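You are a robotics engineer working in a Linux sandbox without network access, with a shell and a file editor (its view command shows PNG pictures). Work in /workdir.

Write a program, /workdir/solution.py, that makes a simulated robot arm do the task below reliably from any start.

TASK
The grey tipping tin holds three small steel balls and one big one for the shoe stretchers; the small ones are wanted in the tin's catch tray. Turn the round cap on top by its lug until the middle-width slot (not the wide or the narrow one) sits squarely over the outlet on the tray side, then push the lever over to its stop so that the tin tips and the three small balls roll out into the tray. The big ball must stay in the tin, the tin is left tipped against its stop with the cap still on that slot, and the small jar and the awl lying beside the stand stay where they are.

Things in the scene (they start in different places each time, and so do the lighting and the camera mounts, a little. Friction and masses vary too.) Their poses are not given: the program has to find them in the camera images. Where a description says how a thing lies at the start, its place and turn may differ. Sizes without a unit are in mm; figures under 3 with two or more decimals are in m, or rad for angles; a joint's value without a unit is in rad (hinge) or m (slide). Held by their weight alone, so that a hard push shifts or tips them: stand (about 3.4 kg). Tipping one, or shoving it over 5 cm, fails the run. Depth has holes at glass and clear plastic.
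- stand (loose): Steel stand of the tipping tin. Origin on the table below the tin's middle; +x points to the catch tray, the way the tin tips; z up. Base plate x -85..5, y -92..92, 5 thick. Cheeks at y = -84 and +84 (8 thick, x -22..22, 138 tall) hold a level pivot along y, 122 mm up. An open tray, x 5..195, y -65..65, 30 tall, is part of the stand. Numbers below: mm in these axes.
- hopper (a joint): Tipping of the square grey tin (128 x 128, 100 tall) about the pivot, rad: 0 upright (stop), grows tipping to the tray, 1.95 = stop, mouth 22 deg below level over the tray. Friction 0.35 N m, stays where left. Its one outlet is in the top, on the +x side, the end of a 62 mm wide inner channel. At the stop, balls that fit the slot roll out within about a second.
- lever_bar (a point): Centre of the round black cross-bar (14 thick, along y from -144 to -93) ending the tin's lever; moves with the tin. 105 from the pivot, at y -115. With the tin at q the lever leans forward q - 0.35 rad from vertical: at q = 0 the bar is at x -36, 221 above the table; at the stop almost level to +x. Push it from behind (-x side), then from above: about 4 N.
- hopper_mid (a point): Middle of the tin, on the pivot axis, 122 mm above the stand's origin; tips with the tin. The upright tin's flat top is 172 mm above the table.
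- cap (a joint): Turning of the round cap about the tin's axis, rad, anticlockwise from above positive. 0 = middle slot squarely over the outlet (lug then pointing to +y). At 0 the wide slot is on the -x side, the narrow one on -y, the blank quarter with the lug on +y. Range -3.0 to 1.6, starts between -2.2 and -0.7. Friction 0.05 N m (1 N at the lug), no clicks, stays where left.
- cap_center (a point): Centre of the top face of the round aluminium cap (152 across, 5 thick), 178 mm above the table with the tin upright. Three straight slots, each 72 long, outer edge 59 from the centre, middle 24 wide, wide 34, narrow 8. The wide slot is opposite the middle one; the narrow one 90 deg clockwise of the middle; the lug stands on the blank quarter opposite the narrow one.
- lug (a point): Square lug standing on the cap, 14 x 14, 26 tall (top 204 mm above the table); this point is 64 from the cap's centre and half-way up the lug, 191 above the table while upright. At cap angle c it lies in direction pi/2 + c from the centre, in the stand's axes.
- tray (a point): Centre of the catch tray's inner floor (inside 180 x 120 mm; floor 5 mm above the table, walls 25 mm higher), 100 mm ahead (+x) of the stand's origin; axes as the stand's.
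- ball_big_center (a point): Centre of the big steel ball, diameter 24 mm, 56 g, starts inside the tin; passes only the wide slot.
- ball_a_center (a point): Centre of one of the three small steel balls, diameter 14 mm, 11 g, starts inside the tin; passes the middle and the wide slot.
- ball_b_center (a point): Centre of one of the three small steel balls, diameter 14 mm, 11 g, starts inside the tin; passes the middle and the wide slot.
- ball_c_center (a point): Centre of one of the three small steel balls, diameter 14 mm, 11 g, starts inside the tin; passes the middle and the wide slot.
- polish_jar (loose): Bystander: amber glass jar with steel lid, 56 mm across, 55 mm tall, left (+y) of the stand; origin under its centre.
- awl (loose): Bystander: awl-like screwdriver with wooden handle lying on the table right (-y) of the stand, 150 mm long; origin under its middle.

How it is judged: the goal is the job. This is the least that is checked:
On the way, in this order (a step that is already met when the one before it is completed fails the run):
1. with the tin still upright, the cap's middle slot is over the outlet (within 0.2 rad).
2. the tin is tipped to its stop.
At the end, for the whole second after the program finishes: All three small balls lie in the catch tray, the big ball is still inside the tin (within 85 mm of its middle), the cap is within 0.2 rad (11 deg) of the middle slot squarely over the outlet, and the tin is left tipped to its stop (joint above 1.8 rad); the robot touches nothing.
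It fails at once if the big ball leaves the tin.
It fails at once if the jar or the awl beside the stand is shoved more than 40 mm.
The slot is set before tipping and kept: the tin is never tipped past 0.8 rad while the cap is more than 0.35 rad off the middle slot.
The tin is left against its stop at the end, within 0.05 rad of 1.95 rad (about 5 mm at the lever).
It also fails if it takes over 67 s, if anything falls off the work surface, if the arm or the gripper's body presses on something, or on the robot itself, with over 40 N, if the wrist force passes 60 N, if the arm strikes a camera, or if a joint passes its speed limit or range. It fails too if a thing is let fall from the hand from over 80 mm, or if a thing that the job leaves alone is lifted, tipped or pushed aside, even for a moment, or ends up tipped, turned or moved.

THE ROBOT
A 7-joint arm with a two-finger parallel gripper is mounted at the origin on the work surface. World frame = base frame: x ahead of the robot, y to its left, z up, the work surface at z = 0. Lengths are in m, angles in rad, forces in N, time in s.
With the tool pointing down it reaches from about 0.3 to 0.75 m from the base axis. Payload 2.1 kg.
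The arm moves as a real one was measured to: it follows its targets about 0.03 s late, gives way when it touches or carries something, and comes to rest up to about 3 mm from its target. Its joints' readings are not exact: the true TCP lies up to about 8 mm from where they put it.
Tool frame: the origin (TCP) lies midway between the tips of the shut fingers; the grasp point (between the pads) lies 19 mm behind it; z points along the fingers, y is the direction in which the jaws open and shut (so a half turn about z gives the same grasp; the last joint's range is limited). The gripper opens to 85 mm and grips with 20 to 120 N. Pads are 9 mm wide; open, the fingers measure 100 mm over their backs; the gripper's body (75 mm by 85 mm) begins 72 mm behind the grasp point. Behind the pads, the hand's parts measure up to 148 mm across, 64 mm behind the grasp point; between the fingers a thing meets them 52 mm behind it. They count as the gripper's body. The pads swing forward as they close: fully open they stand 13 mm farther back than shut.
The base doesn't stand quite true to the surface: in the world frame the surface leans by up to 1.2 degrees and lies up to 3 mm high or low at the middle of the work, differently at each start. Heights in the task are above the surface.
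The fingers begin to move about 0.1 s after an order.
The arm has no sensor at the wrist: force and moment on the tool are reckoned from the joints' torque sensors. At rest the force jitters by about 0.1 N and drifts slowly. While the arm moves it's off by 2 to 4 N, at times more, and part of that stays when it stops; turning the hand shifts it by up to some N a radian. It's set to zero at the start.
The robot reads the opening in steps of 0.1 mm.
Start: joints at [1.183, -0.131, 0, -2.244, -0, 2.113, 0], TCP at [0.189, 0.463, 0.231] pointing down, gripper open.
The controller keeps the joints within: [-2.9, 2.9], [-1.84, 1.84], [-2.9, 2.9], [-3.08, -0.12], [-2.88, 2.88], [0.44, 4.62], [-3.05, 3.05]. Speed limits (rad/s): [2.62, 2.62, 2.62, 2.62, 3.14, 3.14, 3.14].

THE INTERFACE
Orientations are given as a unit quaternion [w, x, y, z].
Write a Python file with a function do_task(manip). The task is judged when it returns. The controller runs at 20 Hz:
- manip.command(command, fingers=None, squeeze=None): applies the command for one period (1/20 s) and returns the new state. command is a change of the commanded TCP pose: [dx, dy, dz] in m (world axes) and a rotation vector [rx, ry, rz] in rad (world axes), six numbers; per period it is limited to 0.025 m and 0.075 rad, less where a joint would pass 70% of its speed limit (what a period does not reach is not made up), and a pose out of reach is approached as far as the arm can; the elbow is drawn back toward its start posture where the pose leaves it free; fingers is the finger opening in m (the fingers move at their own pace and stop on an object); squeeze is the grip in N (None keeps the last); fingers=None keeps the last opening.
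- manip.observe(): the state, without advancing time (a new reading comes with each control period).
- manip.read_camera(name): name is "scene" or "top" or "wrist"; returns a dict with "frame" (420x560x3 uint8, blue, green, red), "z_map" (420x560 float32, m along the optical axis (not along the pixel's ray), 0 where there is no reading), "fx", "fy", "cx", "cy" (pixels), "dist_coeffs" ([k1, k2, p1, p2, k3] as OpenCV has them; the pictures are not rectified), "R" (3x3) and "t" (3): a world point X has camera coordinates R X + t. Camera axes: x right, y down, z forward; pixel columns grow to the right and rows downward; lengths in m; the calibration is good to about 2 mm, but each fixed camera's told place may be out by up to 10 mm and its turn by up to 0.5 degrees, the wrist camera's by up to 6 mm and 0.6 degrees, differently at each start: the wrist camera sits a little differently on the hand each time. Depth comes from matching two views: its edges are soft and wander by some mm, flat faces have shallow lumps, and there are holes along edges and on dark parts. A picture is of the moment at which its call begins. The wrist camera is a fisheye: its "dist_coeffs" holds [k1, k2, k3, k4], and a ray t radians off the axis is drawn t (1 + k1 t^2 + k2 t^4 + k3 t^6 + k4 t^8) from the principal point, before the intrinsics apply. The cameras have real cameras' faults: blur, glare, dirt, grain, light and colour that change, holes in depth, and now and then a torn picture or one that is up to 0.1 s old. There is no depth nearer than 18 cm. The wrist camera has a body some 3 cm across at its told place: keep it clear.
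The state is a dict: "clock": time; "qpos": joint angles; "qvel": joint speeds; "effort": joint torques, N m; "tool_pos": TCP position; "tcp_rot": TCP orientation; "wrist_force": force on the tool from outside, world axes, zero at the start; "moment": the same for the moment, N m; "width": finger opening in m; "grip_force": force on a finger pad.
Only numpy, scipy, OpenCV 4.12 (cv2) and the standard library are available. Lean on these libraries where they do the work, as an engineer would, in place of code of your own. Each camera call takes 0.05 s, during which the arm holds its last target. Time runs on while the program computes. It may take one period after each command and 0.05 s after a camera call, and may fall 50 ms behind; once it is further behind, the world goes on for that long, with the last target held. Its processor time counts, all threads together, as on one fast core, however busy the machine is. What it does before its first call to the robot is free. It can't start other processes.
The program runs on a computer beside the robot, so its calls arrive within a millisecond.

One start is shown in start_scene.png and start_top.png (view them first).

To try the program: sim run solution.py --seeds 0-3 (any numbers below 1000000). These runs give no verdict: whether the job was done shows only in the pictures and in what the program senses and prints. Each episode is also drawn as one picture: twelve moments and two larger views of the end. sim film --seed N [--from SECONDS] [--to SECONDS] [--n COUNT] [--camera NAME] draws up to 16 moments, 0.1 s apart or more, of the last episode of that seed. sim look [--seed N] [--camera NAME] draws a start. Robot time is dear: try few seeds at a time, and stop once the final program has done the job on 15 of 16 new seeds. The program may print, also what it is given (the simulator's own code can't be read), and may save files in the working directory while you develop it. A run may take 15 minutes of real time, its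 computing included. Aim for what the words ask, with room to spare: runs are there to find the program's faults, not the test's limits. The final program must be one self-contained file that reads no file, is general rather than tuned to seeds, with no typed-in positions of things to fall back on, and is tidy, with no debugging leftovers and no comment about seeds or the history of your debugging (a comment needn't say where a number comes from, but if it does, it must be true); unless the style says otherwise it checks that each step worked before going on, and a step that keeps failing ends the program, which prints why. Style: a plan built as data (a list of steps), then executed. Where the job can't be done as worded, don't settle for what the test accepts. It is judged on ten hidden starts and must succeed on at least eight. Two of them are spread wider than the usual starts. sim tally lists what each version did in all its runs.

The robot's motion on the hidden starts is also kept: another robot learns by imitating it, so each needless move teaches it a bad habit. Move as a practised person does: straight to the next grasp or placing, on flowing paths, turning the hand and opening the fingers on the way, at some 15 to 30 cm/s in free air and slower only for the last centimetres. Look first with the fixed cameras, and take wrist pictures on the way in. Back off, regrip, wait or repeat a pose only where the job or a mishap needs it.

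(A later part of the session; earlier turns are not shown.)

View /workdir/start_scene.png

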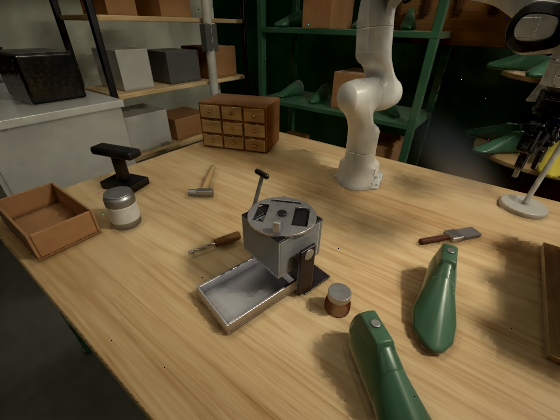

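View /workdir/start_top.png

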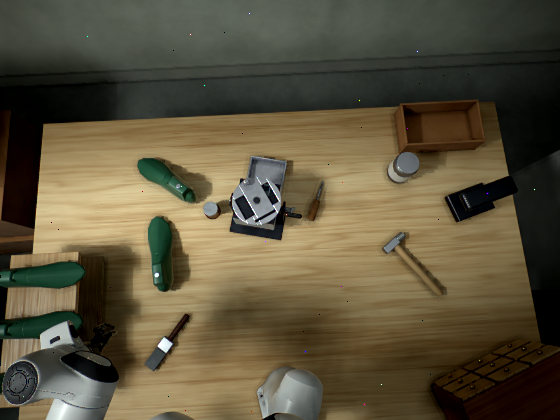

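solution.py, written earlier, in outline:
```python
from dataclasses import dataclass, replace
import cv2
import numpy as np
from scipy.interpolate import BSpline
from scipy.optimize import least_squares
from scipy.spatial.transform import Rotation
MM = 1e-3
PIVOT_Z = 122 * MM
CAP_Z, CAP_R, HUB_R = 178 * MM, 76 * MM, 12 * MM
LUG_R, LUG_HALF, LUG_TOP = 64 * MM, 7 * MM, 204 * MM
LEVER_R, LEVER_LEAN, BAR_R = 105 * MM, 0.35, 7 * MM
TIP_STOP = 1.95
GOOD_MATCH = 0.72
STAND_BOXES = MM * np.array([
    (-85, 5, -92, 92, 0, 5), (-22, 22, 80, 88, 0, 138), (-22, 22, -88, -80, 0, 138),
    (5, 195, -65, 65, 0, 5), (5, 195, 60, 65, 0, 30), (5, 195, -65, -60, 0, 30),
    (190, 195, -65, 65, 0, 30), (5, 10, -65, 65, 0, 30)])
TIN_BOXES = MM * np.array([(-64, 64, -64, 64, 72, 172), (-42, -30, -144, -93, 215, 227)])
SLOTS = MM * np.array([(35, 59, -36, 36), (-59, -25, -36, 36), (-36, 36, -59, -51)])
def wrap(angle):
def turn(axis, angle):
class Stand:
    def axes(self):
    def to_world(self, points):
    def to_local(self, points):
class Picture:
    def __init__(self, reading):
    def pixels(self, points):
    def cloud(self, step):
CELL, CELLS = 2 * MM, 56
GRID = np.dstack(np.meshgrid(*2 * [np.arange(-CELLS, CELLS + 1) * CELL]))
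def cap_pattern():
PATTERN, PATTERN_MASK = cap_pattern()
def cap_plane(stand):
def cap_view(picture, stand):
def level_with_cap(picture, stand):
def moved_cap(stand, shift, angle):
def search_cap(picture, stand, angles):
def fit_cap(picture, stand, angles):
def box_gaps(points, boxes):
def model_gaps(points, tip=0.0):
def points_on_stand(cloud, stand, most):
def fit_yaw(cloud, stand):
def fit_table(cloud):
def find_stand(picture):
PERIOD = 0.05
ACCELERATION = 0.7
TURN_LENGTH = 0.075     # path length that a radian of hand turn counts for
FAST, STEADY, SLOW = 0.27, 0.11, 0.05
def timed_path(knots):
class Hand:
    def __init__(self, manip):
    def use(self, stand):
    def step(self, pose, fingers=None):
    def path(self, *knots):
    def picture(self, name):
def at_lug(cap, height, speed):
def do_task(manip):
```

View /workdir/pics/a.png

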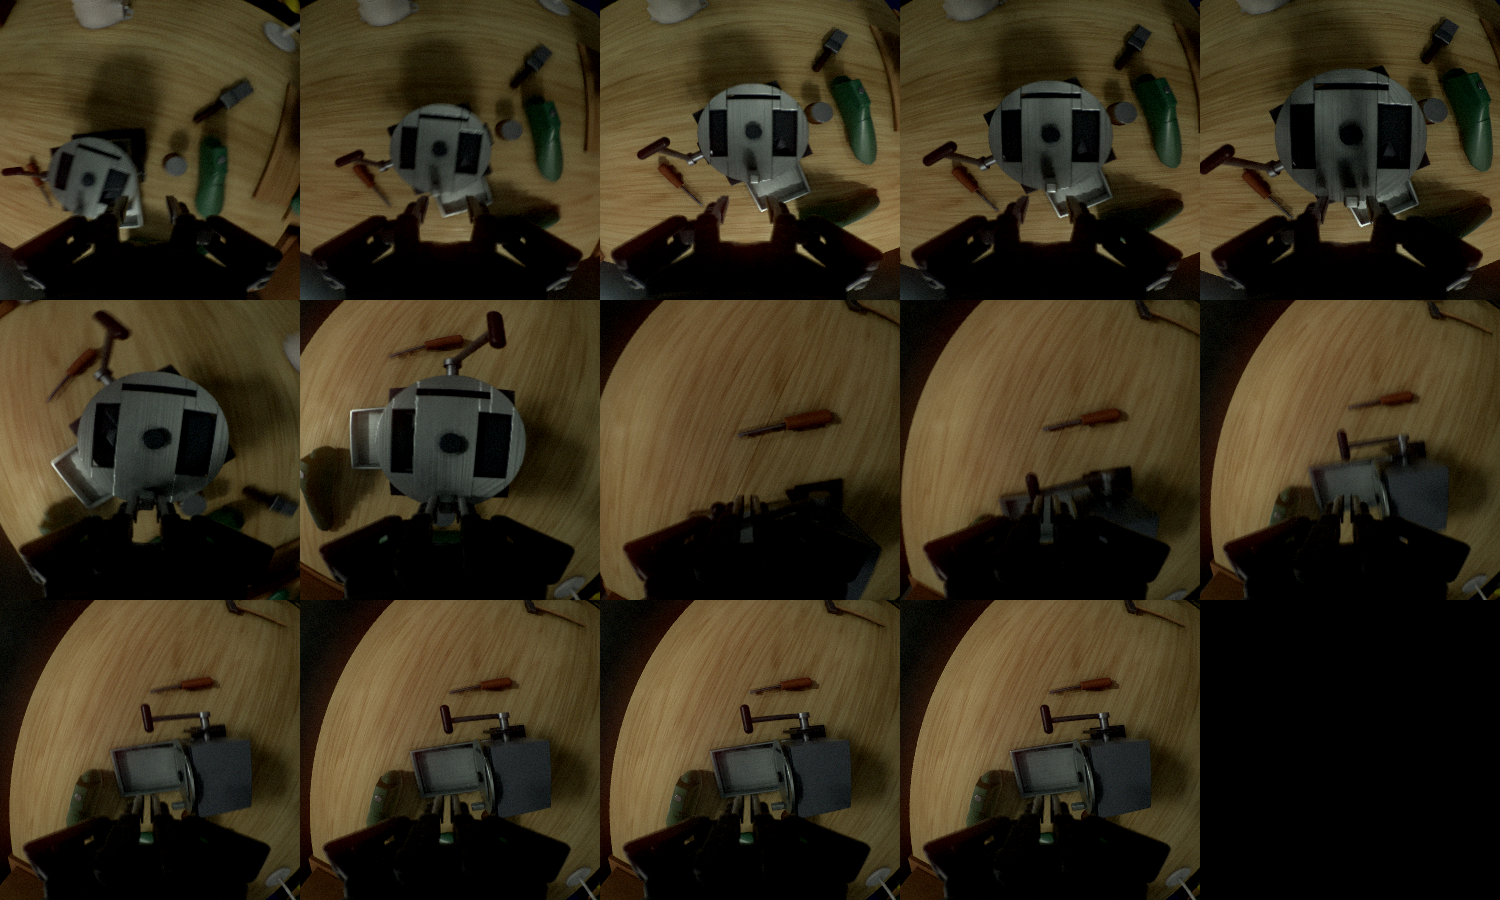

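```bash
cd /workdir; sim film --seed 1 --from 7.2 --to 11 --n 16 --camera scene; sim film --seed 1 --from 7.2 --to 11 --n 16 --camera wrist
cat > dev/t2.py <<'E'
import pickle,sys;sys.path.insert(0,'.')
from solution import *
L=pickle.load(open('data/run_%s.pkl'%sys.argv[1],'rb'))
s=Stand(**L['cmd'][-1][4])
for n in('wrist','scene'):
    p=Picture(L['end_'+n]);pts=points_on_stand(p.cloud(2),s,1500)
    f=least_squares(lambda x:model_gaps(pts-x[1:],x[0]),[1.8,0,0,0],loss='arctan',f_scale=.004,x_scale=[10,1,1,1]);print(n,f.x,np.mean(abs(f.fun)<.004))
E
python3 dev/t2.py 2559
```

```text
picture: /workdir/pics/part_0_1.png
picture: /workdir/pics/part_1_1.png
wrist [ 1.54537954e+00  1.21493811e-02 -7.91226554e-03  7.51143480e-04] 0.7017543859649122
scene [ 1.50866346  0.01437124 -0.00903442 -0.00220838] 0.5487528344671202
```

View /workdir/pics/part_0_1.png

View /workdir/pics/part_1_1.png

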